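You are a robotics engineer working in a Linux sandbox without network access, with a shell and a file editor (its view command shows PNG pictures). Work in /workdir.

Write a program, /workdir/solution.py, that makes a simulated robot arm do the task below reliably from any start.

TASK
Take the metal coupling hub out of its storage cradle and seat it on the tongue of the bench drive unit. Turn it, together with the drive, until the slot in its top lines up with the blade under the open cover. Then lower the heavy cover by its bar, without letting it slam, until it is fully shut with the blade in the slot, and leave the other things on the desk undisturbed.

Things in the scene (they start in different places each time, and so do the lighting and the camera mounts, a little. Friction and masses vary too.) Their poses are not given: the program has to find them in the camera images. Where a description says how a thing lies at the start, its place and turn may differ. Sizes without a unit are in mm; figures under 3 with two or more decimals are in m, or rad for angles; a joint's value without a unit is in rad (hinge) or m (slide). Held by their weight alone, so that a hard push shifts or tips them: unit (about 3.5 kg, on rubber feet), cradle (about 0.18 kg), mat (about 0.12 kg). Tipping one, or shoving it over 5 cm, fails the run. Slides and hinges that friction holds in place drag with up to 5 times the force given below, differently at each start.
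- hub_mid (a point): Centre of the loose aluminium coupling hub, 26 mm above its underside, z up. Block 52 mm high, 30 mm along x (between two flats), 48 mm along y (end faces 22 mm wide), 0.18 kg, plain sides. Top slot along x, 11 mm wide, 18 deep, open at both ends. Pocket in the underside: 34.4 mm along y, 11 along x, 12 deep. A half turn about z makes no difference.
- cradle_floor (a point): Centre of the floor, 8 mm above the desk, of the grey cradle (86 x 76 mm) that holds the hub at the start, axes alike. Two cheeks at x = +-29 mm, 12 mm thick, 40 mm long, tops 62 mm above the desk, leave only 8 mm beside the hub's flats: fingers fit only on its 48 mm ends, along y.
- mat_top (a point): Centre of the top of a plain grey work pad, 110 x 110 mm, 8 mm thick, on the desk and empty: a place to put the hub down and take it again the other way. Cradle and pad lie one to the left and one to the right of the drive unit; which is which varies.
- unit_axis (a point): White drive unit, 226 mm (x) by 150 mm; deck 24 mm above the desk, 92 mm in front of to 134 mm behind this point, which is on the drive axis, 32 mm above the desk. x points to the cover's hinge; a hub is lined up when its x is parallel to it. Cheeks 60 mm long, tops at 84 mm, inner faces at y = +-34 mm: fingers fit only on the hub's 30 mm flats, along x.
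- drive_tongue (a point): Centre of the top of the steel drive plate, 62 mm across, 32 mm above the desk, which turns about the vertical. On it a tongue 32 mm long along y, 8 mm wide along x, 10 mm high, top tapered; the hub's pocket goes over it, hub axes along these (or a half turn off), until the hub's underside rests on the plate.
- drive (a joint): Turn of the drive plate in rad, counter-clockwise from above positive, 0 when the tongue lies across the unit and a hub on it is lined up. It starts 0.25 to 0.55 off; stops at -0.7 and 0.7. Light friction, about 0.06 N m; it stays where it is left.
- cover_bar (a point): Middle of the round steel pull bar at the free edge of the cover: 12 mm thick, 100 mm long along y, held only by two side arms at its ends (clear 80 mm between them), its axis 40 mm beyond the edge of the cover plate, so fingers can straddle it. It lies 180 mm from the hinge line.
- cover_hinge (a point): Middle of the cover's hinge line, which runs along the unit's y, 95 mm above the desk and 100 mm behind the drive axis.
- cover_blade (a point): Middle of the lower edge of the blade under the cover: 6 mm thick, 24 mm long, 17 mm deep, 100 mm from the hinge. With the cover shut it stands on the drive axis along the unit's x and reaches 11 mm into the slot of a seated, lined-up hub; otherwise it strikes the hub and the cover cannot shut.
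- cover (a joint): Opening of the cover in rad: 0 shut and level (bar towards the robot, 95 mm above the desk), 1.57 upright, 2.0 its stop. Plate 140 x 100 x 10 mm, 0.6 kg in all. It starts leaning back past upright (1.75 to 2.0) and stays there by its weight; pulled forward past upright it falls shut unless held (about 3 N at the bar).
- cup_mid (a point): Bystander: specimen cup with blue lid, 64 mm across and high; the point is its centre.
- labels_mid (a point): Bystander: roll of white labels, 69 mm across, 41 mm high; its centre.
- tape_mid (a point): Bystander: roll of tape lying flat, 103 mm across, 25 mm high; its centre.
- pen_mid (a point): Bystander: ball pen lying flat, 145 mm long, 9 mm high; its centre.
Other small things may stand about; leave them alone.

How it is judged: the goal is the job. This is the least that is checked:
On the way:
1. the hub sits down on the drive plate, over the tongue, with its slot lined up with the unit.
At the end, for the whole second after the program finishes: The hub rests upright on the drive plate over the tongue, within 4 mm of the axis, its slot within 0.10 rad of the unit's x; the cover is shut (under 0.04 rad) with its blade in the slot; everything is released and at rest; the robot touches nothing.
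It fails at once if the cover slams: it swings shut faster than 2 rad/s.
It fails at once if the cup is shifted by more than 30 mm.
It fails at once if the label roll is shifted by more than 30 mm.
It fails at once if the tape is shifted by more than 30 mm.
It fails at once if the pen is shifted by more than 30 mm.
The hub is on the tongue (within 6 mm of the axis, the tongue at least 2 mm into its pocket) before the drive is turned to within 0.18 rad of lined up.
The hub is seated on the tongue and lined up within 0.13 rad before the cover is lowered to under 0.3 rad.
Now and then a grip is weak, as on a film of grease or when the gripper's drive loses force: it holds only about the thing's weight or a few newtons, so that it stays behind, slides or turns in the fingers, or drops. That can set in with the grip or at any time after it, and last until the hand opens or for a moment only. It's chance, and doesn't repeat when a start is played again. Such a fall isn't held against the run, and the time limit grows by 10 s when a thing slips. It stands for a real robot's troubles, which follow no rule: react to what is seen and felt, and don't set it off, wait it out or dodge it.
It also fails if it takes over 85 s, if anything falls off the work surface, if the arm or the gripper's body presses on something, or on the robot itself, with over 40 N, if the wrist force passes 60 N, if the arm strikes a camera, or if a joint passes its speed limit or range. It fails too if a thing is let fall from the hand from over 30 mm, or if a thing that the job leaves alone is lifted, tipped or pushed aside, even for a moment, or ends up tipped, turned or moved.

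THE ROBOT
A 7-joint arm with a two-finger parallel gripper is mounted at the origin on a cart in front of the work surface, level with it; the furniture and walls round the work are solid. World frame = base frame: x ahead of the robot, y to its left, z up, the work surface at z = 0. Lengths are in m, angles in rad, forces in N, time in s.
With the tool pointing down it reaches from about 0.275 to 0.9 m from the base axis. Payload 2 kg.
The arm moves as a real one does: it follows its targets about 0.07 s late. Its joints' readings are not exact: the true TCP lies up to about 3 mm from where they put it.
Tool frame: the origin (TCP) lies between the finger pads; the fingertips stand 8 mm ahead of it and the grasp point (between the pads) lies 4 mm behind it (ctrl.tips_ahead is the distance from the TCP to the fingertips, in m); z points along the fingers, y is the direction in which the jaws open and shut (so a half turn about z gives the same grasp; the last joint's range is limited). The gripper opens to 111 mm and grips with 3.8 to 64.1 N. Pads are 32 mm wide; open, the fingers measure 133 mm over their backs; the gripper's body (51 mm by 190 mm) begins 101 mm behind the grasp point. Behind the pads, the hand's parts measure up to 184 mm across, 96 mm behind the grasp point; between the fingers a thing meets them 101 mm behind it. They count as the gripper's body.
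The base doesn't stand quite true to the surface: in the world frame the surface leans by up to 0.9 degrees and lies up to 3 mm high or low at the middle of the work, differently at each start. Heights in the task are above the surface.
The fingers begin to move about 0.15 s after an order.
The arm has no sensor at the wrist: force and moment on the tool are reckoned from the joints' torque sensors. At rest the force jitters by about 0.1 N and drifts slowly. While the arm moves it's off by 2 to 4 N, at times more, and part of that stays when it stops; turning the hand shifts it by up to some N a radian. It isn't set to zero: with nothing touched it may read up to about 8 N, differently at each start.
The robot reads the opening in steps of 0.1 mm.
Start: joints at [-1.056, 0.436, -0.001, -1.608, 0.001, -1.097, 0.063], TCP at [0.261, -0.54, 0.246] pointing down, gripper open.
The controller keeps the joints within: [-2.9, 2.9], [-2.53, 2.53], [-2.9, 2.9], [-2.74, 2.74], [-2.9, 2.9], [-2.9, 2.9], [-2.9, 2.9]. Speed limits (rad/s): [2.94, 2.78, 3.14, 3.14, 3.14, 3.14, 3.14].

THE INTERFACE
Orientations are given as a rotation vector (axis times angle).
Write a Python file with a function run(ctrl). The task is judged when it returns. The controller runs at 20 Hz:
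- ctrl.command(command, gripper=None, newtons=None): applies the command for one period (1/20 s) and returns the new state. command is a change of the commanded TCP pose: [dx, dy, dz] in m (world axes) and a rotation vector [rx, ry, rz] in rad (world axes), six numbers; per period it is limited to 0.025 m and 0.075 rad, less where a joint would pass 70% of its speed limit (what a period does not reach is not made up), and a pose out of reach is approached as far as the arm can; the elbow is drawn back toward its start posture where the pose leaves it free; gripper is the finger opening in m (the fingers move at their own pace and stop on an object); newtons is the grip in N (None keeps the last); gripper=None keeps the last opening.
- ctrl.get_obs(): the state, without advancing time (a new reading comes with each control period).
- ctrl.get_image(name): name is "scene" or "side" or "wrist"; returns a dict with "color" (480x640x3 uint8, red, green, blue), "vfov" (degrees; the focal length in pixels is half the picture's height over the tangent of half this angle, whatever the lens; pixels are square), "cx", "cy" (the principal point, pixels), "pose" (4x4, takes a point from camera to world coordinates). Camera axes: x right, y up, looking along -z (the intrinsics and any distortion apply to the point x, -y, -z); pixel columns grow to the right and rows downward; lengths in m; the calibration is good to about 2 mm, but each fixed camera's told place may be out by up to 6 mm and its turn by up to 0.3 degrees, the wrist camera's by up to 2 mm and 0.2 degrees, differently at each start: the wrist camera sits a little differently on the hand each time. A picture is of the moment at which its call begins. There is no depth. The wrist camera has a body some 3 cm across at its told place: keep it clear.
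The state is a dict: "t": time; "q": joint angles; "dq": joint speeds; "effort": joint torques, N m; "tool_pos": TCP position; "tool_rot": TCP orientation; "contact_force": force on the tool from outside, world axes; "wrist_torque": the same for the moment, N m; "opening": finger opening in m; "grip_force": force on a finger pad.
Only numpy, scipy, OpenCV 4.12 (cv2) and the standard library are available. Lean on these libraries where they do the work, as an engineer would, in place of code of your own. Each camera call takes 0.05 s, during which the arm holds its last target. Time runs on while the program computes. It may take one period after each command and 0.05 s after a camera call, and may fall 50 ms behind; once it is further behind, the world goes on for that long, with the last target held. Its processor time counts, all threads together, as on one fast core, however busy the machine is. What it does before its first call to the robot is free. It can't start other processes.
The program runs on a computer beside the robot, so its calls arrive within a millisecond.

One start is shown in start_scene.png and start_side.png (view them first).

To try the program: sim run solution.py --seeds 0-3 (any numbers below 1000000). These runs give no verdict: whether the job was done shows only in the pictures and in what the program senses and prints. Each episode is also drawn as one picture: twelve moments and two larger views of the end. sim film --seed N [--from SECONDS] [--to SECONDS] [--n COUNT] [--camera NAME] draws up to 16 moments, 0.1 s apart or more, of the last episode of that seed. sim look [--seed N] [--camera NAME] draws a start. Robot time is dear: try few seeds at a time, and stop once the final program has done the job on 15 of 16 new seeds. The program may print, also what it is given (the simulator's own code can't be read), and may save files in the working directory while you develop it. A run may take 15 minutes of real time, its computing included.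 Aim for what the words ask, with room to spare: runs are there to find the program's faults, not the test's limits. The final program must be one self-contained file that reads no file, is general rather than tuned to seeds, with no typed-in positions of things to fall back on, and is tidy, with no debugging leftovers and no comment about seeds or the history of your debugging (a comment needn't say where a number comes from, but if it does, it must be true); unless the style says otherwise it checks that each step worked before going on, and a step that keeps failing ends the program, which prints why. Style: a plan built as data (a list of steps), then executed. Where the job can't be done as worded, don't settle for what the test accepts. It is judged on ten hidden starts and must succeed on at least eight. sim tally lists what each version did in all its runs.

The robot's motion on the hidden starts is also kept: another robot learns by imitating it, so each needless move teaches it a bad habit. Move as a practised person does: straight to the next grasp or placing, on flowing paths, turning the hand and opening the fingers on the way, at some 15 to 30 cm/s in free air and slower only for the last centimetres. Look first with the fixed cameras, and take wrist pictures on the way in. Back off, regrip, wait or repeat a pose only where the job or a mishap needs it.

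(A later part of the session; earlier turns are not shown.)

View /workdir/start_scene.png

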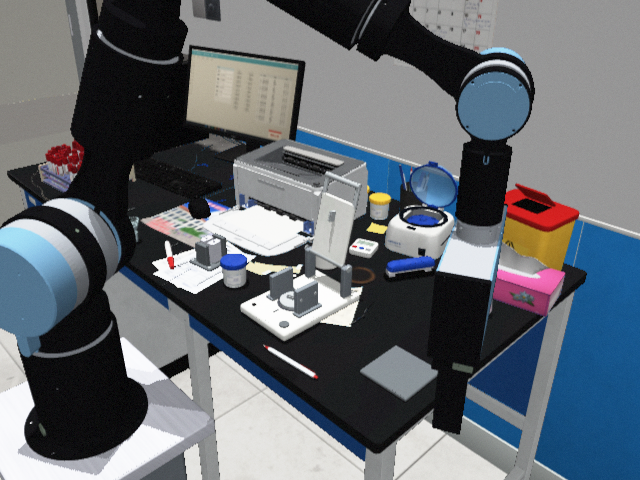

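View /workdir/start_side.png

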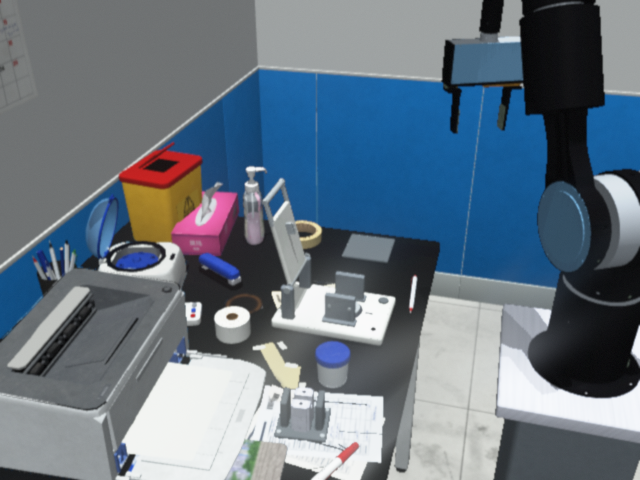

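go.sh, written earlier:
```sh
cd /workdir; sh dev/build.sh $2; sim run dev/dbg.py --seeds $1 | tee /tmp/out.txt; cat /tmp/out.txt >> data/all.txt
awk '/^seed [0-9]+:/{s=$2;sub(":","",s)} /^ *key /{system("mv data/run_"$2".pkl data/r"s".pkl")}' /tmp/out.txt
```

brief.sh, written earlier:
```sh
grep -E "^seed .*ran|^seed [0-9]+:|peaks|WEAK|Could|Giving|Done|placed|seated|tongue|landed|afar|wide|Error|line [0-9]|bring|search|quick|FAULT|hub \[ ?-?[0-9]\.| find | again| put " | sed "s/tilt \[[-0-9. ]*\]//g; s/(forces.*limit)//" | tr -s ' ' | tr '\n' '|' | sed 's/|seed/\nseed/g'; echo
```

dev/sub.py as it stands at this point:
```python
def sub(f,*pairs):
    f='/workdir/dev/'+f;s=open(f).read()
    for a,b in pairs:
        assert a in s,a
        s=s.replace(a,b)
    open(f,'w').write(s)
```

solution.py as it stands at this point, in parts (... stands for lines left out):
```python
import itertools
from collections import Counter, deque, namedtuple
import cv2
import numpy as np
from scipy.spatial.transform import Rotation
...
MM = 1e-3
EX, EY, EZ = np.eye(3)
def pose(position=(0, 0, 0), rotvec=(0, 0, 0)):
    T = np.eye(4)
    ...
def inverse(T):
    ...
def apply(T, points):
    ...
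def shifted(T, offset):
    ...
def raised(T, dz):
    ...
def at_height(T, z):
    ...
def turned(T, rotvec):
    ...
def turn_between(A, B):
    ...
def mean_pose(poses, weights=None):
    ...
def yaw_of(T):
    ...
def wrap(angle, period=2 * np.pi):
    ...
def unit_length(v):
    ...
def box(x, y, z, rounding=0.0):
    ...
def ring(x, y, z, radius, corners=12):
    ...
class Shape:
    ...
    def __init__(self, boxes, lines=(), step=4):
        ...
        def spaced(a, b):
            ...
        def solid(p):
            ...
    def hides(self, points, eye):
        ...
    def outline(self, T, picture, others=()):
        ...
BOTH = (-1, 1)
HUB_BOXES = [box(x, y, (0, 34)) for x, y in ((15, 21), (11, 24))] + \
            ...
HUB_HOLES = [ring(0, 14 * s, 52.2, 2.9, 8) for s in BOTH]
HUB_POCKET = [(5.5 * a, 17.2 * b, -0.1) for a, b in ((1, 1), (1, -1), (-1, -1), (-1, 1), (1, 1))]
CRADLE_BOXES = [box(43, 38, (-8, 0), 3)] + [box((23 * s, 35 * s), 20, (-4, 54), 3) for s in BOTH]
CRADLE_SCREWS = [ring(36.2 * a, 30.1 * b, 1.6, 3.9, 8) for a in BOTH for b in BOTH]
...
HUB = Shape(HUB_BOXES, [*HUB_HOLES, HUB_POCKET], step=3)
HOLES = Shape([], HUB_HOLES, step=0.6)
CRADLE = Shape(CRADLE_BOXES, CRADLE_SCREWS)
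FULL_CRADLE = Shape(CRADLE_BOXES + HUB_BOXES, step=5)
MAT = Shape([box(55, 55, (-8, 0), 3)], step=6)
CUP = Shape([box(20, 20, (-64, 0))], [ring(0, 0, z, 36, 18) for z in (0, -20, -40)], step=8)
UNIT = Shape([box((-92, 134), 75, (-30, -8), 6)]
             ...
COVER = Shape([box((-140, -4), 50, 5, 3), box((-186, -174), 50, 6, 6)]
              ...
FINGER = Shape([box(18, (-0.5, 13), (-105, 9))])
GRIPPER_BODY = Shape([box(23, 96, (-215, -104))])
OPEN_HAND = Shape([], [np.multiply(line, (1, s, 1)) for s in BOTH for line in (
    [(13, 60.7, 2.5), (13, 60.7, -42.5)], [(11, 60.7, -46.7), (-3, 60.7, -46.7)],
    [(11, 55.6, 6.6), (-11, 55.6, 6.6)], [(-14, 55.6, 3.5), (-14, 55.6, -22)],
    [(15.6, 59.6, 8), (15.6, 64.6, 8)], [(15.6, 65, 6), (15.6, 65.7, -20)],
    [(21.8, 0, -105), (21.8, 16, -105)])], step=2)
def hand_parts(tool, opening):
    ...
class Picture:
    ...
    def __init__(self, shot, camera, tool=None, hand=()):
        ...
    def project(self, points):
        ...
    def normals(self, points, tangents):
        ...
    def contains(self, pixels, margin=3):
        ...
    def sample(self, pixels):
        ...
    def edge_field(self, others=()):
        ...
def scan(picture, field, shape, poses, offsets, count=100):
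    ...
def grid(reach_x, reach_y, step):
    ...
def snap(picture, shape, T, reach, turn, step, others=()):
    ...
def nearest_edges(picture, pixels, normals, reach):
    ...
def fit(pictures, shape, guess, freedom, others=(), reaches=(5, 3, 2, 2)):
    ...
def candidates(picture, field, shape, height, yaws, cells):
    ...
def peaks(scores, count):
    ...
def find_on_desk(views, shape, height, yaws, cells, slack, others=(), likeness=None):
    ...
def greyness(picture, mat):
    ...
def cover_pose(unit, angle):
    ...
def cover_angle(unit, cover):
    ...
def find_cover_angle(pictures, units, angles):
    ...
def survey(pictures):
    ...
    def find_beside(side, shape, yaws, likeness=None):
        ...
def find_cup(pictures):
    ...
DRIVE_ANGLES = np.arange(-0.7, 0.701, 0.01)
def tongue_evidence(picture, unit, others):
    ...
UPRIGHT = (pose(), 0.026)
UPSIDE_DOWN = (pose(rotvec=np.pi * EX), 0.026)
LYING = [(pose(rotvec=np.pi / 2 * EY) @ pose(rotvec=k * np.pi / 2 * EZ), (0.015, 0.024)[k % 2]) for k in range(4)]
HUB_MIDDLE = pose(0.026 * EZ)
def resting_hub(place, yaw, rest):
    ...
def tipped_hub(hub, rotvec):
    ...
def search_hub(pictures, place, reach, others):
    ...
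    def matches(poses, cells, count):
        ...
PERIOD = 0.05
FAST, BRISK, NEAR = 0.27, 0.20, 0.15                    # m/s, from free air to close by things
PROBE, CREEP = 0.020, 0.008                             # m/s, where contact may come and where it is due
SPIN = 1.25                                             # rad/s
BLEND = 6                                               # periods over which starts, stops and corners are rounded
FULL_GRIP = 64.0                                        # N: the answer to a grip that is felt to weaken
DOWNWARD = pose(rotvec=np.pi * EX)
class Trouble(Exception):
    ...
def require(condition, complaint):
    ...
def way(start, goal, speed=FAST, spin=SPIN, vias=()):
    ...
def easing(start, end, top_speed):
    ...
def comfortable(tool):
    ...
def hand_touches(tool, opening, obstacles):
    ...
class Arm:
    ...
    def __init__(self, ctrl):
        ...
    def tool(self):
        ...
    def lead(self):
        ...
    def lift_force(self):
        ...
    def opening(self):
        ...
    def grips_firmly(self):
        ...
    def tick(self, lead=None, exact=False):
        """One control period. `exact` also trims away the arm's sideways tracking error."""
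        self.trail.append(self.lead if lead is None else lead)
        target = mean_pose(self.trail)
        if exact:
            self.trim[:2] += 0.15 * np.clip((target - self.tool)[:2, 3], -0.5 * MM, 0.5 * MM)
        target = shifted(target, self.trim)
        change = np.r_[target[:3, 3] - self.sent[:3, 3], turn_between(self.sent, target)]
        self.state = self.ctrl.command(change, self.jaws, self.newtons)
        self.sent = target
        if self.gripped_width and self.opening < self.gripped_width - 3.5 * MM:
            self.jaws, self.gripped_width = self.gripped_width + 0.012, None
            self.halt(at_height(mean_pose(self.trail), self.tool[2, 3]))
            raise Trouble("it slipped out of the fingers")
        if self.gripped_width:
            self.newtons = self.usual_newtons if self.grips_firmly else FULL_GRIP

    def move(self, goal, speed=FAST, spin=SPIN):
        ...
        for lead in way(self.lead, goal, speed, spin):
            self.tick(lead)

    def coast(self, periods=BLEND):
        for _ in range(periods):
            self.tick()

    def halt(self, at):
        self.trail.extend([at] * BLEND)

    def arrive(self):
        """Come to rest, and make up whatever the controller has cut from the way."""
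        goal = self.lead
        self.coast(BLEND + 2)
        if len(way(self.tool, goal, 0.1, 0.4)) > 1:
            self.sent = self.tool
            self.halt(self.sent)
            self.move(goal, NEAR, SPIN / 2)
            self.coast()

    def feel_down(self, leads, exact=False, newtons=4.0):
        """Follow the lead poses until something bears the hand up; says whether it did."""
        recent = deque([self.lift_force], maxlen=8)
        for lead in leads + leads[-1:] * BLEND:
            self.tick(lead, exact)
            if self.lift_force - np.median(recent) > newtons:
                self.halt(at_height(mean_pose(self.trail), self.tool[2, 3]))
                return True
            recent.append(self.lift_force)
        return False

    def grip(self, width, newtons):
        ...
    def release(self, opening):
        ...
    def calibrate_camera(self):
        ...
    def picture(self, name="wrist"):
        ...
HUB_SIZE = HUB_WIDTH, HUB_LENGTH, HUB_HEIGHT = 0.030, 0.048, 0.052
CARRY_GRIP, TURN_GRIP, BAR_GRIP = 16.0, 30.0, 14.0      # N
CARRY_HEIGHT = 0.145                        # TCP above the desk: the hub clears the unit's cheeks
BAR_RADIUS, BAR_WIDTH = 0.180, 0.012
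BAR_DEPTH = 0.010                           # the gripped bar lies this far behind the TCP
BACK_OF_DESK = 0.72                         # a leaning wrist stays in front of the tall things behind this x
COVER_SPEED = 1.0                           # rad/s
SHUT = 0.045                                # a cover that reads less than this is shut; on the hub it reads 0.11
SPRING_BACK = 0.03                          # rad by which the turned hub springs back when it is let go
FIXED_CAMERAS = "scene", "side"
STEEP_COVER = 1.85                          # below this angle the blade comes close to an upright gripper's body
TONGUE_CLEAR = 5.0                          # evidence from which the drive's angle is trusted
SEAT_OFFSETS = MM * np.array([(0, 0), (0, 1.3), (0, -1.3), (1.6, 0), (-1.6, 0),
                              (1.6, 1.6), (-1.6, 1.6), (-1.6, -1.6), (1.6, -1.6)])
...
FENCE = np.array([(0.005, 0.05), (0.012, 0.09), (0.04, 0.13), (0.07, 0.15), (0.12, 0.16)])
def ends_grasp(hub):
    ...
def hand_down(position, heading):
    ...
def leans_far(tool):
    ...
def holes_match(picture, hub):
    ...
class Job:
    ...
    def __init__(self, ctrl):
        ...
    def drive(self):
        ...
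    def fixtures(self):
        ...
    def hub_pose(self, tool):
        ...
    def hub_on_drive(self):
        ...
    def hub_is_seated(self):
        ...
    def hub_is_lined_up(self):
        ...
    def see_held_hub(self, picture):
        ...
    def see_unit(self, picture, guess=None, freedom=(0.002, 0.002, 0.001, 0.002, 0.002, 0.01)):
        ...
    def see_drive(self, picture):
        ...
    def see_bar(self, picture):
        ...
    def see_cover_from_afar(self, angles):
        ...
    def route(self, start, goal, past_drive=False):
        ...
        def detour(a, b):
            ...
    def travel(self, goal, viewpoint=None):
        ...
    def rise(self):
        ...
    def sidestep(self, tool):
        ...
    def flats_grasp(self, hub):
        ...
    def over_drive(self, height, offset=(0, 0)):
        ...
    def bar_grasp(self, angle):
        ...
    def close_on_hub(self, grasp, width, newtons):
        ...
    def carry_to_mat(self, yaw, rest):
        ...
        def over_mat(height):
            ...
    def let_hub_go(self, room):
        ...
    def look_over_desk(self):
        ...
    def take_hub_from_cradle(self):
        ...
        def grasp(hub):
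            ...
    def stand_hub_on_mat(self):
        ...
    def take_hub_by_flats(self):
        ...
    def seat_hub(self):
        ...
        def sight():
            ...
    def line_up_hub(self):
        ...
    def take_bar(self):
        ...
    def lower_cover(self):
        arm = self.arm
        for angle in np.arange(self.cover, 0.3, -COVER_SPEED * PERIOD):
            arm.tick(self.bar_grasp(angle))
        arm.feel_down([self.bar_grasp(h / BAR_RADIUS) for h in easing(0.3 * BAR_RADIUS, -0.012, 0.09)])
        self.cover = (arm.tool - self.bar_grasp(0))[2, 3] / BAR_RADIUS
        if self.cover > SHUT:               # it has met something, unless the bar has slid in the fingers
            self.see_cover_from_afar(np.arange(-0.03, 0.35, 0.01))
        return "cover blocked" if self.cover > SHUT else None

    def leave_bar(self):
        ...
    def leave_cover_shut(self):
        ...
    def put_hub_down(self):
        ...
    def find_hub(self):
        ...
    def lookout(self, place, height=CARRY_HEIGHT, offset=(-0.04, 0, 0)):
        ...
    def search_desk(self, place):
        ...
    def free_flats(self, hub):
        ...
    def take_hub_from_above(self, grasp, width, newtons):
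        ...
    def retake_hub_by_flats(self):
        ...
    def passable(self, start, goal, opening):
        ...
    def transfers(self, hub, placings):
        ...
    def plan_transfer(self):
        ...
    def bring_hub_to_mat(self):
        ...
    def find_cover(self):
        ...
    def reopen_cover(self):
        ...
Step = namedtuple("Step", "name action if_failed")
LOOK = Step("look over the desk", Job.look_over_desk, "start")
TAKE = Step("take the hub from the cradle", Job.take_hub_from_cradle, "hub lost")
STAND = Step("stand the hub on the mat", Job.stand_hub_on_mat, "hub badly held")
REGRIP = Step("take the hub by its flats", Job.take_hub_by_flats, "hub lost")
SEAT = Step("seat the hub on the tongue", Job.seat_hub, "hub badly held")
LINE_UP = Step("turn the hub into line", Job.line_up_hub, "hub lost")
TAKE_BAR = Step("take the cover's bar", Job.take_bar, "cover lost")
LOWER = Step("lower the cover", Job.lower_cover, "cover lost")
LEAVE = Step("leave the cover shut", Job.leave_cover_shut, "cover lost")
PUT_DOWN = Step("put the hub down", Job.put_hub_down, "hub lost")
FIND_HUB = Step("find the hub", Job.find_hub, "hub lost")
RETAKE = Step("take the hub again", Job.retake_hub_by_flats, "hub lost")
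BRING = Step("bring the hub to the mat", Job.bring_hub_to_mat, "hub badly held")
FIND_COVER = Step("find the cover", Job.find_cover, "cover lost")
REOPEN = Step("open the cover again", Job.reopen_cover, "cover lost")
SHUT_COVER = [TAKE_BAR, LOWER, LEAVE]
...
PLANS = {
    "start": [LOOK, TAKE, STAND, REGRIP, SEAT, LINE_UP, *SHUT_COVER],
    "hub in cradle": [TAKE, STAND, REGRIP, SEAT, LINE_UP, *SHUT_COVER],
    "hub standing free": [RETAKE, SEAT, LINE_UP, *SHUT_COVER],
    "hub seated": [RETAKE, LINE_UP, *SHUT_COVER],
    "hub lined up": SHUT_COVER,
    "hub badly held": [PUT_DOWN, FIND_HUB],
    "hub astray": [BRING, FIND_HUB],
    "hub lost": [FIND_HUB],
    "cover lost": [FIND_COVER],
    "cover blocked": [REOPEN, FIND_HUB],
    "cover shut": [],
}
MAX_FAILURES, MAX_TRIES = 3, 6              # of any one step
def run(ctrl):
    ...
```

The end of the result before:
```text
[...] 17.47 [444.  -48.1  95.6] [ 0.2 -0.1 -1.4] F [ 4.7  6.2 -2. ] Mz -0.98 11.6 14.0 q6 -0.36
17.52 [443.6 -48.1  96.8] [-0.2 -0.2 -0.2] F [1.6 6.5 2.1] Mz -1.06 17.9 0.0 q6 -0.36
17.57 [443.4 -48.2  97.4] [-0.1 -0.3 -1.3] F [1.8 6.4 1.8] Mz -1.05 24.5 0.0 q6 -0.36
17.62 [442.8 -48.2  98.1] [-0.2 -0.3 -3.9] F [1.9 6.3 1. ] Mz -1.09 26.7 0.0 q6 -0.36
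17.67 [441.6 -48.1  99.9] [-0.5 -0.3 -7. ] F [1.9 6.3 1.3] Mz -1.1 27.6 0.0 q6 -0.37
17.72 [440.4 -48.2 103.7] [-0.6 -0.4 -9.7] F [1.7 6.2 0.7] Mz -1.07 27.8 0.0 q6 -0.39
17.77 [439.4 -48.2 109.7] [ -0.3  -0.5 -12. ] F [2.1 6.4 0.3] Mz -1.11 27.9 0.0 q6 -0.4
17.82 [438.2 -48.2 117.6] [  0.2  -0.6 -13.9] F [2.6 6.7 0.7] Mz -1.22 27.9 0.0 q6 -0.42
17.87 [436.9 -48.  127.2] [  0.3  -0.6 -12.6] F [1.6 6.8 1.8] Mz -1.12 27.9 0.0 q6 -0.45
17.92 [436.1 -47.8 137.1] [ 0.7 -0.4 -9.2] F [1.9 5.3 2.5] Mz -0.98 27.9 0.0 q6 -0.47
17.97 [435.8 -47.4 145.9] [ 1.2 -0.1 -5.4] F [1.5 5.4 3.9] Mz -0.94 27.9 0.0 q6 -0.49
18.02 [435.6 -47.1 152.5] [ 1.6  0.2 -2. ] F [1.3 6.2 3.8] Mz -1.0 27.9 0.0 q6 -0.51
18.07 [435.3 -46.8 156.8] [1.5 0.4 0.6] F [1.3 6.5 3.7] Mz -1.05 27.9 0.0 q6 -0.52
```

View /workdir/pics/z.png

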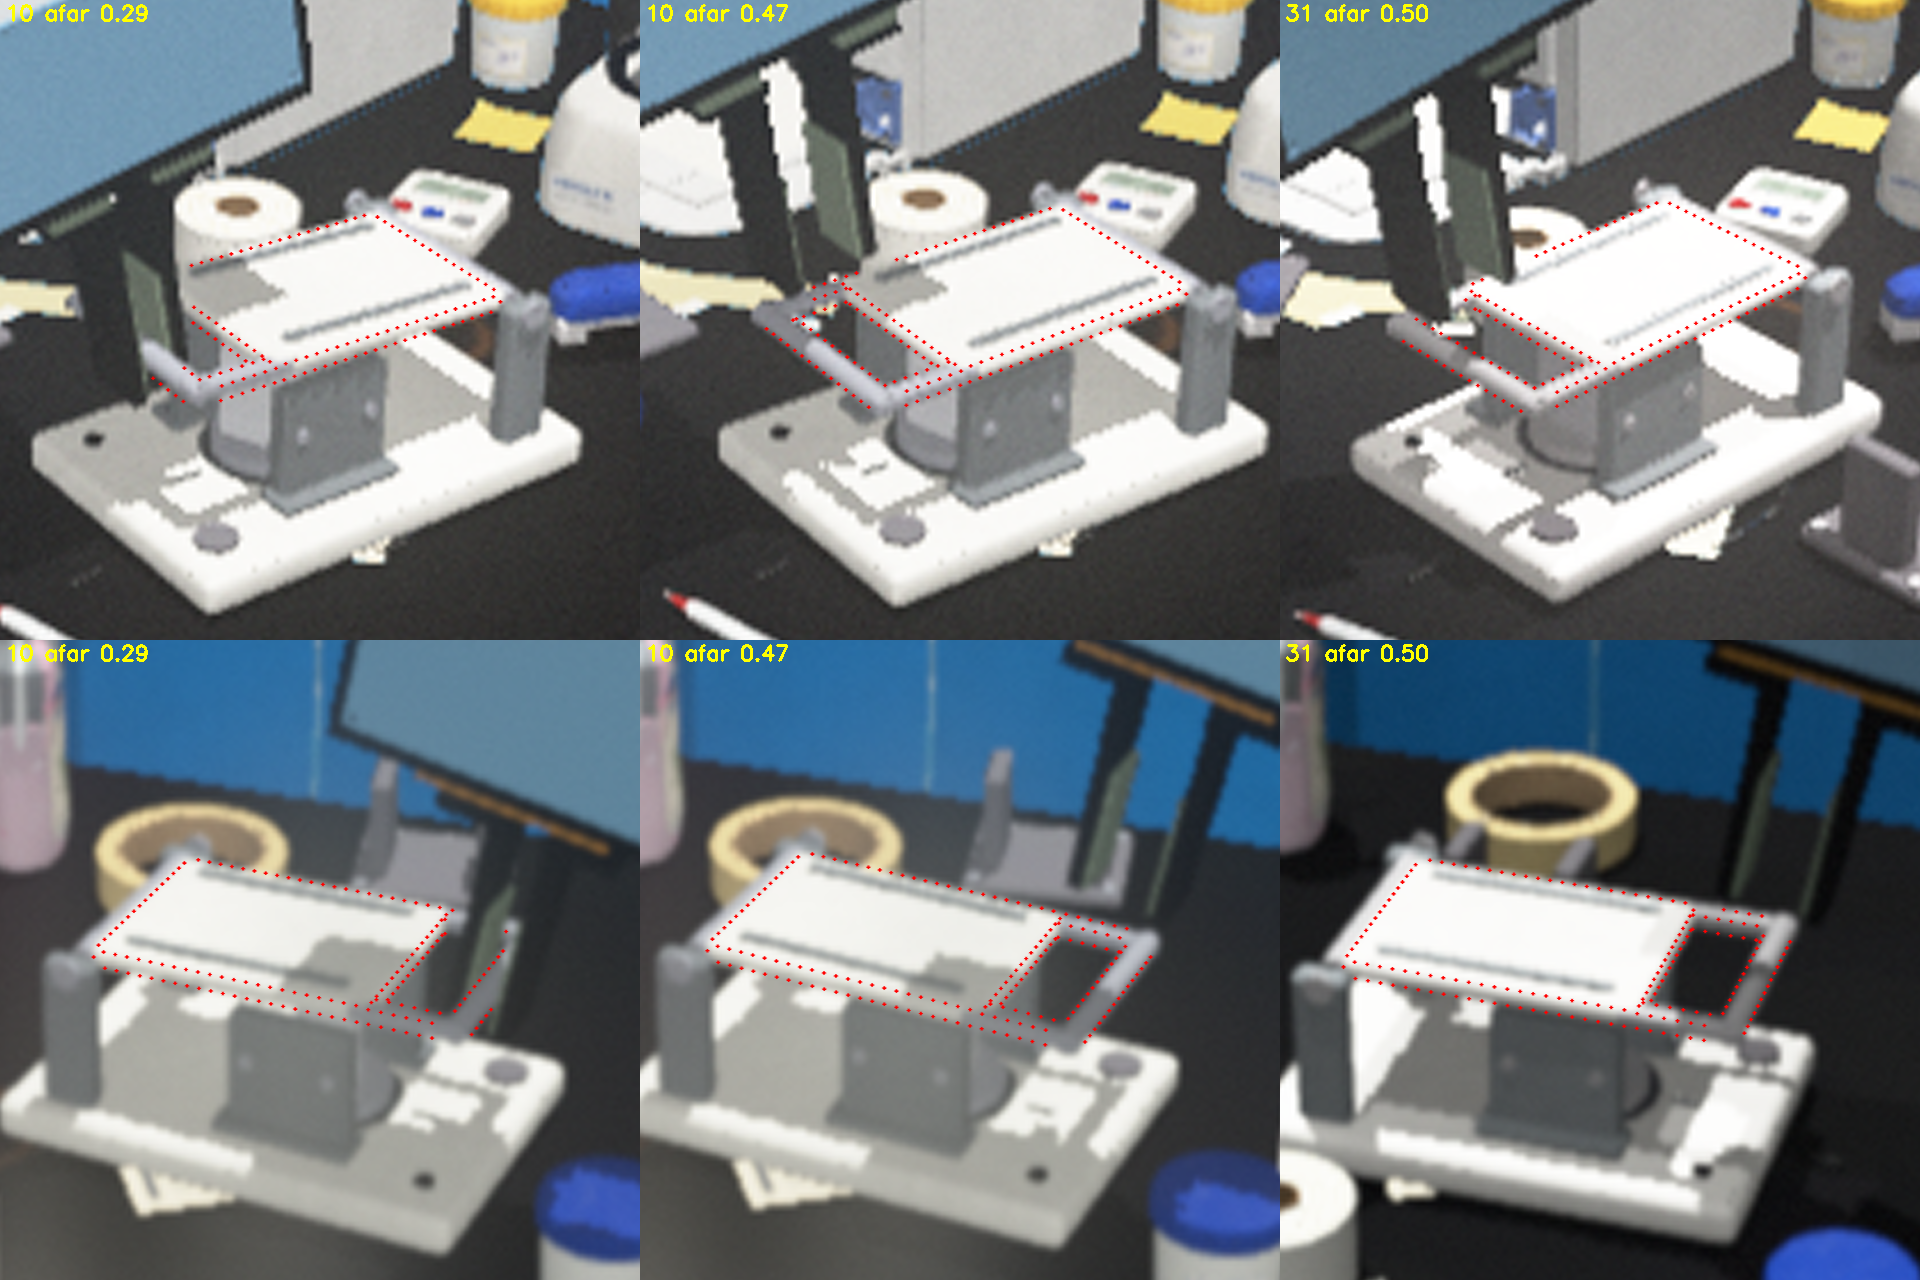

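```bash
cd /workdir; python3 - <<'E'
import sys;sys.path.insert(0,'/workdir/dev')
from sub import sub
sub('p5_arm.py',("""                self.halt(at_height(mean_pose(self.trail), self.tool[2, 3]))
                return True""","""                self.stop()
                return True"""),
("""            self.halt(at_height(mean_pose(self.trail), self.tool[2, 3]))
""","""            self.stop()
"""),
("""    def halt(self, at):
        self.trail.extend([at] * BLEND)
""",'''    def stop(self):
        """Give up the rest of the way and stay at the height the hand has reached."""
        self.trail.extend([at_height(mean_pose(self.trail), self.tool[2, 3])] * BLEND)
        self.tick()
'''),
("self.halt(self.sent)","self.trail.extend([self.sent] * BLEND)"))
sub('p6_job.py',("        arm.feel_down([self.bar_grasp(h / BAR_RADIUS) for h in easing(0.3 * BAR_RADIUS, -0.012, 0.09)])","        heights = easing(0.3 * BAR_RADIUS, -0.012, 0.09)\n        arm.feel_down([self.bar_grasp(h / BAR_RADIUS) for h in heights], newtons=6.0)"),
("SHUT = 0.045                                # a cover that reads less than this is shut; on the hub it reads 0.11","SHUT = 0.03                                 # rad: a cover that reads less than this is shut"))
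s=open('dev/p1_core.py').read()
open('dev/p1_core.py','w').write('''"""Seat the coupling hub on the drive's tongue, turn it into line and lower the cover.

Parts are located by matching edge models to pictures: roughly with the two fixed cameras, then
precisely with wrist pictures taken on the way in. The hub comes out of the cradle by its ends, is
stood on the mat and taken again by its flats. The job is a list of steps (PLANS, at the end). Each
step checks its result, and a mishap selects the list of steps that leads on from there.
"""
'''+s)
E
sh dev/go.sh 10 dev/fault2.py | sh dev/brief.sh; grep -c DBG solution.py; wc -l solution.py; awk 'length>120{print FILENAME":"FNR": "length}' solution.py; sed -n '/-- the job$/,$p' solution.py
```

```text
seed 10: ran (32.92 s, 0.52 s of it while the program computed)| peaks : {'wrist_N': 21.66, 'joint_speed': 0.3}| placed [461.8 186.3 10.9] yaw -0.141 dz 0.5| seated True [ 0.1 -0.1 0.7] yaw 0.470| FAULT skip line-up| angle 1.999| landed 8.0| afar 0.04 0.3| 17.49 open the cover again| 20.84 find the hub| quick [520.9 -55.7 33.3] yaw 0.257 sup 0.8| 21.24 take the hub again| again [520.8 -57. 33.6] yaw 0.253 sup 0.81| hub [-0. 0.1 1.3] yaw 0.000 sup 0.71| angle 2.018| landed 0.3| afar -0.01 0.46| Done: the hub is seated and lined up, and the cover is shut.|
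0
1227 solution.py
# ---------------------------------------------------------------- the job

HUB_SIZE = HUB_WIDTH, HUB_LENGTH, HUB_HEIGHT = 0.030, 0.048, 0.052
CARRY_GRIP, TURN_GRIP, BAR_GRIP = 16.0, 30.0, 14.0      # N
CARRY_HEIGHT = 0.145                        # TCP above the desk: the hub clears the unit's cheeks
BAR_RADIUS, BAR_WIDTH = 0.180, 0.012
BAR_DEPTH = 0.010                           # the gripped bar lies this far behind the TCP
BACK_OF_DESK = 0.72                         # a leaning wrist stays in front of the tall things behind this x
COVER_SPEED = 1.0                           # rad/s
SHUT = 0.03                                 # rad: a cover that reads less than this is shut
SPRING_BACK = 0.03                          # rad by which the turned hub springs back when it is let go
FIXED_CAMERAS = "scene", "side"
STEEP_COVER = 1.85                          # below this angle the blade comes close to an upright gripper's body
TONGUE_CLEAR = 5.0                          # evidence from which the drive's angle is trusted
SEAT_OFFSETS = MM * np.array([(0, 0), (0, 1.3), (0, -1.3), (1.6, 0), (-1.6, 0),
                              (1.6, 1.6), (-1.6, 1.6), (-1.6, -1.6), (1.6, -1.6)])
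# (x, |y|) in the unit's frame: at carrying height the TCP stays in front of this line round the open cover.
FENCE = np.array([(0.005, 0.05), (0.012, 0.09), (0.04, 0.13), (0.07, 0.15), (0.12, 0.16)])


def ends_grasp(hub):
    return hub @ pose(0.032 * EZ) @ DOWNWARD


def hand_down(position, heading):
    return pose(position, heading * EZ) @ DOWNWARD


def leans_far(tool):
    return tool[2, 2] > -np.cos(0.42)


def holes_match(picture, hub):
    """Whether the two holes in the hub's top, which show in any light, are where the pose puts them."""
    return fit([picture], HOLES, hub, np.zeros(6), reaches=(2,))[1] > 0.5


class Job:
    """What is known of the scene, and the steps that act on it."""

    def __init__(self, ctrl):
        self.arm = Arm(ctrl)
        self.unit = self.cradle = self.mat = self.cup = None
        self.cover = None                   # its angle
        self.hub = None                     # where the hub last rested
        self.held = None                    # its pose in the tool frame while it is gripped
        self.side = None                    # +1 or -1: the way along y from the mat to the unit
        self.tongue = np.zeros_like(DRIVE_ANGLES)

    # ------------------------------------------------------------ what is known

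    @property
    def drive(self):
        return DRIVE_ANGLES[self.tongue.argmax()]

    @property
    def fixtures(self):
        return [(UNIT, self.unit), (COVER, cover_pose(self.unit, self.cover)), (CRADLE, self.cradle), (CUP, self.cup)]

    def hub_pose(self, tool):
        return self.hub if self.held is None else tool @ self.held

    def hub_on_drive(self):
        """The hub's distance from the drive axis, its height above the plate, its lean and its turn."""
        hub = inverse(self.unit) @ self.hub_pose(self.arm.tool)
        return np.hypot(*hub[:2, 3]), hub[2, 3], np.arccos(min(hub[2, 2], 1)), wrap(yaw_of(hub), np.pi)

    def hub_is_seated(self):
        off_axis, height, lean, _ = self.hub_on_drive()
        return off_axis < 0.0035 and abs(height) < 0.0035 and lean < 0.08

    def hub_is_lined_up(self):
        return self.hub_is_seated() and abs(self.hub_on_drive()[3]) < 0.04

    # ------------------------------------------------------------ looking

    def see_held_hub(self, picture):
        """Measure how the hub lies in the hand. If its two holes are not where expected, it has slid."""
        guess, jaw_axis = picture.tool @ self.held, np.abs(self.held[1, :3])
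        freedom = np.r_[0.003 - 0.002 * jaw_axis, 0.003 + 0.012 * jaw_axis + 0.01 * EZ]
        hub, support = fit([picture], HUB, guess, freedom)
        if support < 0.5 or not holes_match(picture, hub):
            poses = [tipped_hub(guess, a * picture.tool[:3, 1]) for a in np.arange(-0.8, 0.81, 0.1)]
            cells = (grid(0.016, 0.026, 0.001) + 0.008 * EY)[..., [0, 2, 1]] @ picture.tool[:3, :3].T
            scores = scan(picture, picture.edge_field(), HUB, poses, cells.reshape(-1, 3))
            found = [fit([picture], HUB, shifted(poses[k], cells[i, j]), freedom + np.r_[0, 0, 0, 0.1 * jaw_axis])
                     for k, i, j in peaks(scores.reshape(-1, *cells.shape[:2]), 5)]
            hub, support = max([(hub, support + 0.03), *found], key=lambda match: match[1])
        require(support > 0.4, "the hub has shifted in the fingers and cannot be made out")
        self.held = inverse(picture.tool) @ hub

    def see_unit(self, picture, guess=None, freedom=(0.002, 0.002, 0.001, 0.002, 0.002, 0.01)):
        others = [(COVER, cover_pose(self.unit, self.cover)), (HUB, self.hub_pose(picture.tool))]
        unit, support = fit([picture], UNIT, self.unit if guess is None else guess, freedom, others)
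        if support > 0.35:
            self.unit = unit
        return support > 0.35

    def see_drive(self, picture):
        hub = [(HUB, self.hub_pose(picture.tool))]
        guess = snap(picture, UNIT, self.unit, 0.014, 0.045, 0.002, hub)
        if self.see_unit(picture, guess, [0.005] * 3 + [0.008, 0.008, 0.05]):
            self.tongue += tongue_evidence(picture, self.unit, hub)

    def see_bar(self, picture):
        angle, _ = find_cover_angle([picture], [self.unit], self.cover + np.arange(-0.09, 0.091, 0.01))
        cover, support = fit([picture], COVER, cover_pose(self.unit, angle), [0.002, 0.002, 0, 0, 0.05, 0],
                             [(UNIT, self.unit)])
        require(support > 0.3, "the wrist camera does not show the cover")
        self.cover = cover_angle(self.unit, cover)

    def see_cover_from_afar(self, angles):
        pictures, units = [self.arm.picture(name) for name in FIXED_CAMERAS], []
        cover = [(COVER, cover_pose(self.unit, self.cover))]
        for picture in pictures:
            guess = snap(picture, UNIT, self.unit, 0.024, 0.015, 0.002)
            units.append(fit([picture], UNIT, guess, [0.005] * 3 + [0.005] * 3, cover, (3, 2, 2))[0])
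        angle, score = find_cover_angle(pictures, units, angles)
        require(score > 0.2, "the fixed cameras do not show the cover")
        self.cover = angle

    # ------------------------------------------------------------ ways and poses

    def route(self, start, goal, past_drive=False):
        """The shortest way at carrying height round the front of the open cover."""

        def detour(a, b):
            posts = [(x, y * s) for x, y in FENCE for s in BOTH if (y * s - a[1]) * (y * s - b[1]) < -1e-6]
            passes = [(a + (b - a) * (y - a[1]) / (b[1] - a[1]), x) for x, y in posts]
            via, x = max(passes, key=lambda p: p[0][0] - p[1], default=(a, np.inf))
            if via[0] <= x:
                return []
            via[0] = x
            return [*detour(a, via), via, *detour(via, b)]

        first, last = (apply(inverse(self.unit), T[:3, 3]) for T in (start, goal))
        vias = detour(first, last)
        if past_drive and first[1] * last[1] < -0.005:
            crossing = first + (last - first) * first[1] / (first[1] - last[1])
            crossing[0] = np.clip(crossing[0], -0.06, -0.03)    # over the deck, where the camera sees the tongue
            vias = [*detour(first, crossing), crossing, *detour(crossing, last)]
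        spin = SPIN / 2 if leans_far(start) or leans_far(goal) else SPIN
        return way(start, goal, FAST, spin, [apply(self.unit, via) for via in vias])

    def travel(self, goal, viewpoint=None):
        """Follow the route, and look at the drive once `viewpoint` holds for the TCP in the unit's frame."""
        arm = self.arm
        for lead in self.route(arm.lead, goal, past_drive=viewpoint is not None):
            arm.tick(lead)
            if viewpoint and viewpoint(*apply(inverse(self.unit), arm.tool[:3, 3])[:2]):
                self.see_drive(arm.picture())
                viewpoint = None
        if leans_far(goal):
            arm.arrive()

    def rise(self):
        self.arm.move(at_height(self.arm.lead, max(CARRY_HEIGHT, self.arm.lead[2, 3])))

    def sidestep(self, tool):
        """The small shift away from the unit that keeps the gripper's body 1 cm from the cover's side."""
        body = apply(inverse(self.unit) @ tool, grid(0.025, 0.095, 0.005).reshape(-1, 3))
        gap = np.abs(body[body[:, 0] > 0.09, 1]).min(initial=1) - 0.05
        return np.clip(0.010 - gap, 0, 0.012) * np.sign(body[:, 1].mean()) * self.unit[:3, 1]

    def flats_grasp(self, hub):
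        """Tool pose on the hub's flats, camera towards the unit. By a steep cover the hand leans past the blade."""
        lean = -0.3 * np.sign(self.drive) if self.cover < STEEP_COVER else 0.0
        grip_point = (0, 0.010 * lean, 0.032 + 0.012 * abs(lean))
        return hub @ pose(grip_point, lean * EX) @ hand_down((0, 0, 0), self.side * np.pi / 2)

    def over_drive(self, height, offset=(0, 0)):
        """The tool pose that holds the hub's pocket at a height over the drive plate, in line with the tongue."""
        return self.unit @ pose(height * EZ, self.drive * EZ) @ pose((*offset, 0)) @ inverse(self.held)

    def bar_grasp(self, angle):
        """Tool pose on the bar. As the cover comes down the hand tips forward, so that a pad bears the bar."""
        tip = np.interp(angle, (0.2, 1.7), (0.18, 0))
        bar = apply(cover_pose(pose(), angle), -BAR_RADIUS * EX)
        return self.unit @ pose(bar, -tip * EY) @ hand_down(-BAR_DEPTH * EZ, self.side * np.pi / 2)

    def close_on_hub(self, grasp, width, newtons):
        self.arm.grip(width, newtons)
        self.held = inverse(grasp) @ self.hub
        self.held[1, 3] -= (self.held @ HUB_MIDDLE)[1, 3]       # the fingers centre it

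    def carry_to_mat(self, yaw, rest):
        """Carry the held hub over and set it down, looking at the drive in passing."""
        arm = self.arm

        def over_mat(height):
            return resting_hub(self.mat[:3, 3] + height * EZ, yaw, rest) @ inverse(self.held)

        self.rise()
        self.travel(at_height(over_mat(0), CARRY_HEIGHT), lambda x, y: abs(y) < 0.012 and x > -0.12)
        arm.move(over_mat(0.040), BRISK)
        picture = arm.picture()
        self.see_held_hub(picture)
        hub = [(HUB, self.hub_pose(picture.tool))]
        guess = snap(picture, MAT, self.mat, 0.018, 0.09, 0.002, hub)
        mat, support = fit([picture], MAT, guess, [0.005] * 3 + [0, 0, 0.1], hub)
        if support > 0.5:
            self.mat = mat
        if np.linalg.norm(turn_between(arm.lead, over_mat(0))) > 0.15:
            require(comfortable(over_mat(0)) and not hand_touches(over_mat(0), arm.opening, self.fixtures),
                    "the hub has turned too far in the fingers")
        arm.move(over_mat(0.030), BRISK)
        heights = easing(0.030, -0.012, BRISK if support > 0.5 else PROBE)
        if not arm.feel_down([over_mat(h) for h in heights]):
            self.see_held_hub(arm.picture())                    # weak fingers slide down a hub that stands
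        require(abs((arm.tool - over_mat(0))[2, 3]) < 0.010, "the hub has not come down on the mat")
        self.let_hub_go(0.026)

    def let_hub_go(self, room):
        self.hub, self.held = self.hub_pose(self.arm.tool), None
        self.arm.release(min(self.arm.opening + room, 0.1))

    # ------------------------------------------------------------ the steps of the job

    def look_over_desk(self):
        pictures = [self.arm.picture(name) for name in FIXED_CAMERAS]
        self.unit, self.cover, self.cradle, self.mat, support = survey(pictures)
        for name, share in support.items():
            require(share > 0.3, f"the fixed cameras do not show the {name}")
        self.hub, self.cup = self.cradle, pose(find_cup(pictures))
        self.side = -np.sign(apply(inverse(self.unit), self.mat[:3, 3])[1])

    def take_hub_from_cradle(self):
        arm = self.arm

        def grasp(hub):
            return shifted(ends_grasp(hub), self.sidestep(ends_grasp(hub)))

        arm.jaws = HUB_LENGTH + 0.028 + np.linalg.norm(self.sidestep(ends_grasp(self.hub)))
        self.travel(at_height(grasp(self.hub), CARRY_HEIGHT))
        arm.move(raised(grasp(self.hub), 0.080), BRISK)
        picture = arm.picture()
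        guess = snap(picture, FULL_CRADLE, self.cradle, 0.022, 0.21, 0.002)
        cradle, support = fit([picture], CRADLE, guess, [0.005] * 3 + [0, 0, 0.1], [(HUB, guess)])
        require(support > 0.4, "the wrist camera does not show the cradle")
        self.cradle = cradle
        arm.move(raised(grasp(cradle), 0.040), BRISK)
        picture = arm.picture()
        guess = snap(picture, HUB, cradle, 0.008, 0.12, 0.001)
        hub, support = fit([picture], HUB, guess, [0.003, 0.003, 0.001, 0, 0, 0.1], [(CRADLE, cradle)])
        require(support > 0.45, "the wrist camera does not show the hub in the cradle")
        self.hub = hub
        arm.move(grasp(hub), NEAR)
        arm.coast(3)
        self.close_on_hub(grasp(hub), HUB_LENGTH, CARRY_GRIP)

    def stand_hub_on_mat(self):
        self.carry_to_mat(yaw_of(self.unit), UPRIGHT)

    def take_hub_by_flats(self):
        """Turn the open fingers a quarter turn round the standing hub, and close them again."""
        arm = self.arm
        for lead in way(arm.lead, self.flats_grasp(self.hub))[:-4]:
            arm.tick(lead)
        picture = arm.picture()
        hub, support = fit([picture], HUB, self.hub, [0.003, 0.003, 0.001, 0.005, 0.005, 0.1])
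        require(support > 0.45, "the hub does not stand where it was put")
        self.hub = hub
        arm.move(self.flats_grasp(hub), NEAR)
        arm.coast(2)
        self.close_on_hub(arm.lead, HUB_WIDTH, TURN_GRIP)

    def seat_hub(self):
        arm = self.arm

        def sight():
            picture = arm.picture()
            self.see_held_hub(picture)
            self.see_unit(picture)

        self.rise()
        self.travel(self.over_drive(0.082), lambda x, y: np.hypot(x, y) < 0.084)
        require(self.tongue.max() > TONGUE_CLEAR, "the tongue cannot be made out")
        arm.move(self.over_drive(0.038), NEAR)
        sight()
        for offset in SEAT_OFFSETS:
            require(not leans_far(self.over_drive(0)) and self.held[2, 3] < 0.054,
                    "the hub has moved too far in the fingers")
            arm.move(self.over_drive(0.016, offset), NEAR / 2)
            felt = arm.feel_down([self.over_drive(h, offset) for h in easing(0.016, -0.005, PROBE)], exact=True)
            if not (felt and self.hub_is_seated()):
                arm.coast(2)
                sight()
            if self.hub_is_seated():
                return
        raise Trouble("the pocket does not go over the tongue")

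    def line_up_hub(self):
        arm = self.arm
        hub, off = self.hub_pose(arm.tool), self.hub_on_drive()[3]
        turn = -(off + SPRING_BACK * np.sign(off)) * self.unit[:3, 2]
        arm.move(turned(hub, turn) @ inverse(hub) @ arm.lead, spin=0.7)
        arm.coast(4)
        self.let_hub_go(0.014)
        picture = arm.picture()
        self.see_unit(picture)
        hub, support = fit([picture], HUB, self.unit, [0.002, 0.002, 0.002, 0.005, 0.005, 0.1])
        require(support > 0.45 and holes_match(picture, hub), "the hub is not where the hand turned it")
        self.hub = hub
        require(self.hub_is_lined_up(), "the hub did not follow the hand")

    def take_bar(self):
        arm = self.arm
        arm.jaws = HUB_WIDTH + 0.014
        above = raised(self.bar_grasp(self.cover), 0.045)
        if arm.lead[2, 3] < 0.12:
            arm.move(at_height(arm.lead, 0.12), BRISK)
        vias = [at_height(arm.lead, 0.2)[:3, 3], above[:3, 3] - 0.065 * self.unit[:3, 0]]
        for lead in way(arm.lead, above, vias=[via for via in vias if via[2] > arm.lead[2, 3]]):
            arm.tick(lead)
        self.see_bar(arm.picture())
        arm.move(raised(self.bar_grasp(self.cover), 0.03), NEAR)
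        arm.move(self.bar_grasp(self.cover), NEAR)
        arm.coast(2)
        arm.grip(BAR_WIDTH, BAR_GRIP)

    def lower_cover(self):
        arm = self.arm
        for angle in np.arange(self.cover, 0.3, -COVER_SPEED * PERIOD):
            arm.tick(self.bar_grasp(angle))
        heights = easing(0.3 * BAR_RADIUS, -0.012, 0.09)
        arm.feel_down([self.bar_grasp(h / BAR_RADIUS) for h in heights], newtons=6.0)
        self.cover = (arm.tool - self.bar_grasp(0))[2, 3] / BAR_RADIUS
        if self.cover > SHUT:               # it has met something, unless the bar has slid in the fingers
            self.see_cover_from_afar(np.arange(-0.03, 0.35, 0.01))
        return "cover blocked" if self.cover > SHUT else None

    def leave_bar(self):
        self.arm.release(BAR_WIDTH + 0.016)
        self.arm.move(self.arm.lead @ pose(-0.06 * EZ), BRISK)

    def leave_cover_shut(self):
        self.leave_bar()
        self.arm.coast(BLEND - 1)
        self.see_cover_from_afar(np.arange(-0.03, 0.2, 0.01))
        require(self.cover < SHUT, "the cover is not shut")

    # ------------------------------------------------------------ the steps after a mishap

    def put_hub_down(self):
        """Lower a badly held hub on to the mat by feel, however it lies in the hand."""
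        arm = self.arm
        self.rise()
        above = shifted(arm.lead, np.r_[self.mat[:2, 3], CARRY_HEIGHT] - arm.lead[:3, 3])
        self.travel(above)
        arm.move(at_height(above, 0.080), NEAR)
        arm.feel_down(way(arm.lead, at_height(above, self.mat[2, 3] + 0.020), PROBE))
        self.let_hub_go(0.026)

    def find_hub(self):
        """Look for the hub right under where it was last, then all round there. Returns how things stand."""
        arm = self.arm
        fell = self.held is not None
        self.hub, self.held = self.hub_pose(arm.tool), None
        if not arm.jaws:
            arm.release(arm.opening + 0.012)
        self.rise()
        arm.jaws = 0.1
        arm.coast()
        support = 0.0
        base = min((self.unit, self.mat, self.cradle), key=lambda T: np.linalg.norm((T - self.hub)[:2, 3]))
        if np.linalg.norm((base - self.hub)[:2, 3]) < 0.04:
            picture = arm.picture()
            guess = snap(picture, HUB, at_height(self.hub, base[2, 3]) if fell else self.hub, 0.015, 0.3, 0.0015)
            hub, support = fit([picture], HUB, guess, [0.003, 0.003, 0.001, 0.006, 0.006, 0.1], self.fixtures)
            support *= holes_match(picture, hub)
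        if support < 0.55:
            hub = self.search_desk((self.hub @ HUB_MIDDLE)[:3, 3])
        self.hub = hub
        if hub[2, 2] < np.cos(0.12):
            return "hub astray"
        self.hub = pose(hub[:3, 3], wrap(yaw_of(hub), np.pi) * EZ)
        if self.hub_is_lined_up():
            return "hub lined up"
        if self.hub_is_seated():
            return "hub seated"
        if np.linalg.norm((self.hub - self.cradle)[:3, 3]) < 0.009:
            return "hub in cradle"
        if self.tongue.max() > TONGUE_CLEAR and self.free_flats(self.hub):
            return "hub standing free"
        return "hub astray"

    def lookout(self, place, height=CARRY_HEIGHT, offset=(-0.04, 0, 0)):
        """A pose clear of the cover, with the wrist in mid range, from which the camera looks down on a place."""
        spot = apply(inverse(self.unit), place) + offset
        spot[0] = min(spot[0], np.interp(abs(spot[1]), FENCE[:, 1], FENCE[:, 0], right=np.inf))
        return at_height(self.unit @ hand_down(spot, 0), height)

    def search_desk(self, place):
        """Take pairs of wrist pictures, first close over the place and then from higher up."""
        arm = self.arm
        for height, reach in ((0.16, 0.11), (0.30, 0.20)):
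            pictures = []
            for offset in ((-0.07, 0.03 * self.side, 0), (-0.04, 0, 0)):
                self.travel(self.lookout(place, height, offset))
                arm.arrive()
                pictures.append(arm.picture())
            hub, support = search_hub(pictures, place, reach, self.fixtures)
            if support > 0.62:
                self.hub = hub
                if np.linalg.norm((hub - self.unit)[:2, 3]) < 0.1:
                    self.see_unit(pictures[-1])
                return hub
        raise Trouble("the hub is nowhere to be seen")

    def free_flats(self, hub):
        """A standing hub's pose, or its half turn, if by it the hub can be taken straight to the drive."""
        final = raised(self.flats_grasp(turned(self.unit, self.drive * EZ)), 0.08)
        options = [(T, self.flats_grasp(T)) for T in (hub, turned(hub, np.pi * EZ))]
        options.sort(key=lambda option: np.linalg.norm(turn_between(option[1], final)))
        return [T for T, grasp in options if not hand_touches(grasp, HUB_WIDTH + 0.012, self.fixtures)
                and comfortable(grasp) and all(map(comfortable, way(raised(grasp, 0.1), final)[::4]))]

    def take_hub_from_above(self, grasp, width, newtons):
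        arm = self.arm
        arm.jaws = width + 0.012
        if np.linalg.norm(turn_between(arm.lead, grasp)) > 0.7 and not self.passable(arm.lead, grasp, arm.jaws):
            self.travel(self.lookout(self.hub[:3, 3]))
        self.travel(at_height(grasp, CARRY_HEIGHT))
        arm.move(raised(grasp, 0.05), BRISK)
        arm.arrive()
        picture = arm.picture()
        hub, support = fit([picture], HUB, self.hub, [0.003, 0.003, 0.001, 0.02, 0.02, 0.02], self.fixtures)
        if support > 0.55:
            grasp, self.hub = hub @ inverse(self.hub) @ grasp, hub
        arm.move(raised(grasp, 0.04), NEAR / 2)
        require(not arm.feel_down(way(arm.lead, grasp, 0.04), newtons=6.0), "the fingers met something beside the hub")
        self.close_on_hub(grasp, width, newtons)

    def retake_hub_by_flats(self):
        self.hub = [*self.free_flats(self.hub), self.hub][0]
        self.take_hub_from_above(self.flats_grasp(self.hub), HUB_WIDTH, TURN_GRIP)

    def passable(self, start, goal, opening):
        """Whether the hand gets from above one pose down to another comfortably, touching nothing."""
        above = at_height(goal, CARRY_HEIGHT)
        poses = self.route(at_height(start, CARRY_HEIGHT), above) + way(above, goal)
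        return all(comfortable(T) and apply(T, -0.35 * EZ)[0] < BACK_OF_DESK
                   and not hand_touches(T, opening, self.fixtures) for T in poses[::-3])

    def transfers(self, hub, placings):
        """Workable ways to pick the hub up and put it on the mat in one of the placings, simplest first."""
        for pitch, axis, sign in itertools.product((0, -0.65, 0.65, -0.92, 0.92), range(3), BOTH):
            jaw, width = sign * hub[:3, axis], HUB_SIZE[axis]
            if abs(jaw[2]) > 0.7:
                continue
            grasp, across = pose((hub @ HUB_MIDDLE)[:3, 3] + 0.007 * EZ), unit_length(np.cross(EZ, jaw))
            grasp[:3, :3] = np.c_[across, jaw, np.cross(across, jaw)]
            grasp = grasp @ pose(rotvec=pitch * EY)
            ends = [(resting_hub(self.mat[:3, 3], *placing) @ inverse(hub) @ grasp, placing) for placing in placings]
            ends = [(tool, placing) for tool, placing in ends if tool[2, 2] < -np.cos(1.0) and comfortable(tool)]
            if ends and comfortable(grasp) and self.passable(self.lookout(hub[:3, 3]), grasp, width + 0.012):
                for tool, placing in sorted(ends, key=lambda end: np.linalg.norm(turn_between(grasp, end[0]))):
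                    if self.passable(grasp, tool, width):
                        yield grasp, width, placing

    def plan_transfer(self):
        """A transfer that stands the hub on the mat, or else one that lays it there so that the next will."""
        middle, yaws = self.mat[:3, 3], np.arange(16) * np.pi / 8
        standing = [(yaw, UPRIGHT) for yaw in yaws if self.free_flats(resting_hub(middle, yaw, UPRIGHT))]
        lying = list(itertools.product(yaws[::2], LYING))
        preparing = (transfer for transfer in self.transfers(self.hub, lying)
                     if any(self.transfers(resting_hub(middle, *transfer[2]), standing)))
        return next(itertools.chain(self.transfers(self.hub, standing), preparing), None)

    def bring_hub_to_mat(self):
        transfer = self.plan_transfer()
        require(transfer, "the hub lies where the fingers cannot get at it")
        grasp, width, placing = transfer
        self.take_hub_from_above(grasp, width, CARRY_GRIP)
        self.carry_to_mat(*placing)

    def find_cover(self):
        """Draw back, and see how far the cover is open. Returns how things stand."""
        self.leave_bar()
        self.arm.arrive()
        self.see_cover_from_afar(np.arange(-0.03, 2.02, 0.015))
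        if self.cover < SHUT:
            return "cover shut"
        require(self.cover > 1.0, "the cover has come down on something")
        return "hub lined up"

    def reopen_cover(self):
        arm = self.arm
        for angle in np.arange(self.cover, 1.93, COVER_SPEED * PERIOD):
            arm.tick(self.bar_grasp(angle))
            self.cover = angle
        arm.coast()
        self.leave_bar()
        arm.move(shifted(arm.lead, -0.16 * self.unit[:3, 0]))


# ---------------------------------------------------------------- the plan

Step = namedtuple("Step", "name action if_failed")

LOOK = Step("look over the desk", Job.look_over_desk, "start")
TAKE = Step("take the hub from the cradle", Job.take_hub_from_cradle, "hub lost")
STAND = Step("stand the hub on the mat", Job.stand_hub_on_mat, "hub badly held")
REGRIP = Step("take the hub by its flats", Job.take_hub_by_flats, "hub lost")
SEAT = Step("seat the hub on the tongue", Job.seat_hub, "hub badly held")
LINE_UP = Step("turn the hub into line", Job.line_up_hub, "hub lost")
TAKE_BAR = Step("take the cover's bar", Job.take_bar, "cover lost")
LOWER = Step("lower the cover", Job.lower_cover, "cover lost")
LEAVE = Step("leave the cover shut", Job.leave_cover_shut, "cover lost")
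PUT_DOWN = Step("put the hub down", Job.put_hub_down, "hub lost")
FIND_HUB = Step("find the hub", Job.find_hub, "hub lost")
RETAKE = Step("take the hub again", Job.retake_hub_by_flats, "hub lost")
BRING = Step("bring the hub to the mat", Job.bring_hub_to_mat, "hub badly held")
FIND_COVER = Step("find the cover", Job.find_cover, "cover lost")
REOPEN = Step("open the cover again", Job.reopen_cover, "cover lost")

SHUT_COVER = [TAKE_BAR, LOWER, LEAVE]

# What remains to be done, by how things stand.
PLANS = {
    "start": [LOOK, TAKE, STAND, REGRIP, SEAT, LINE_UP, *SHUT_COVER],
    "hub in cradle": [TAKE, STAND, REGRIP, SEAT, LINE_UP, *SHUT_COVER],
    "hub standing free": [RETAKE, SEAT, LINE_UP, *SHUT_COVER],
    "hub seated": [RETAKE, LINE_UP, *SHUT_COVER],
    "hub lined up": SHUT_COVER,
    "hub badly held": [PUT_DOWN, FIND_HUB],
    "hub astray": [BRING, FIND_HUB],
    "hub lost": [FIND_HUB],
    "cover lost": [FIND_COVER],
    "cover blocked": [REOPEN, FIND_HUB],
    "cover shut": [],
}
MAX_FAILURES, MAX_TRIES = 3, 6              # of any one step


def run(ctrl):
    job = Job(ctrl)
    plan, tries, failures = deque(PLANS["start"]), Counter(), Counter()
    while plan:
        step = plan.popleft()
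        tries[step] += 1
        if tries[step] > MAX_TRIES:
            print(f"Giving up: had to {step.name} {MAX_TRIES} times without getting on.")
            return
        try:
            situation = step.action(job)
        except Trouble as trouble:
            print(f"Could not {step.name}: {trouble}.")
            failures[step] += 1
            if failures[step] == MAX_FAILURES:
                print(f"Giving up: that step has failed {MAX_FAILURES} times.")
                return
            situation = step.if_failed
            if situation == "hub badly held" and not job.arm.gripped_width:
                situation = "hub lost"
        if situation:
            plan = deque(PLANS[situation])
    print("Done: the hub is seated and lined up, and the cover is shut.")
```

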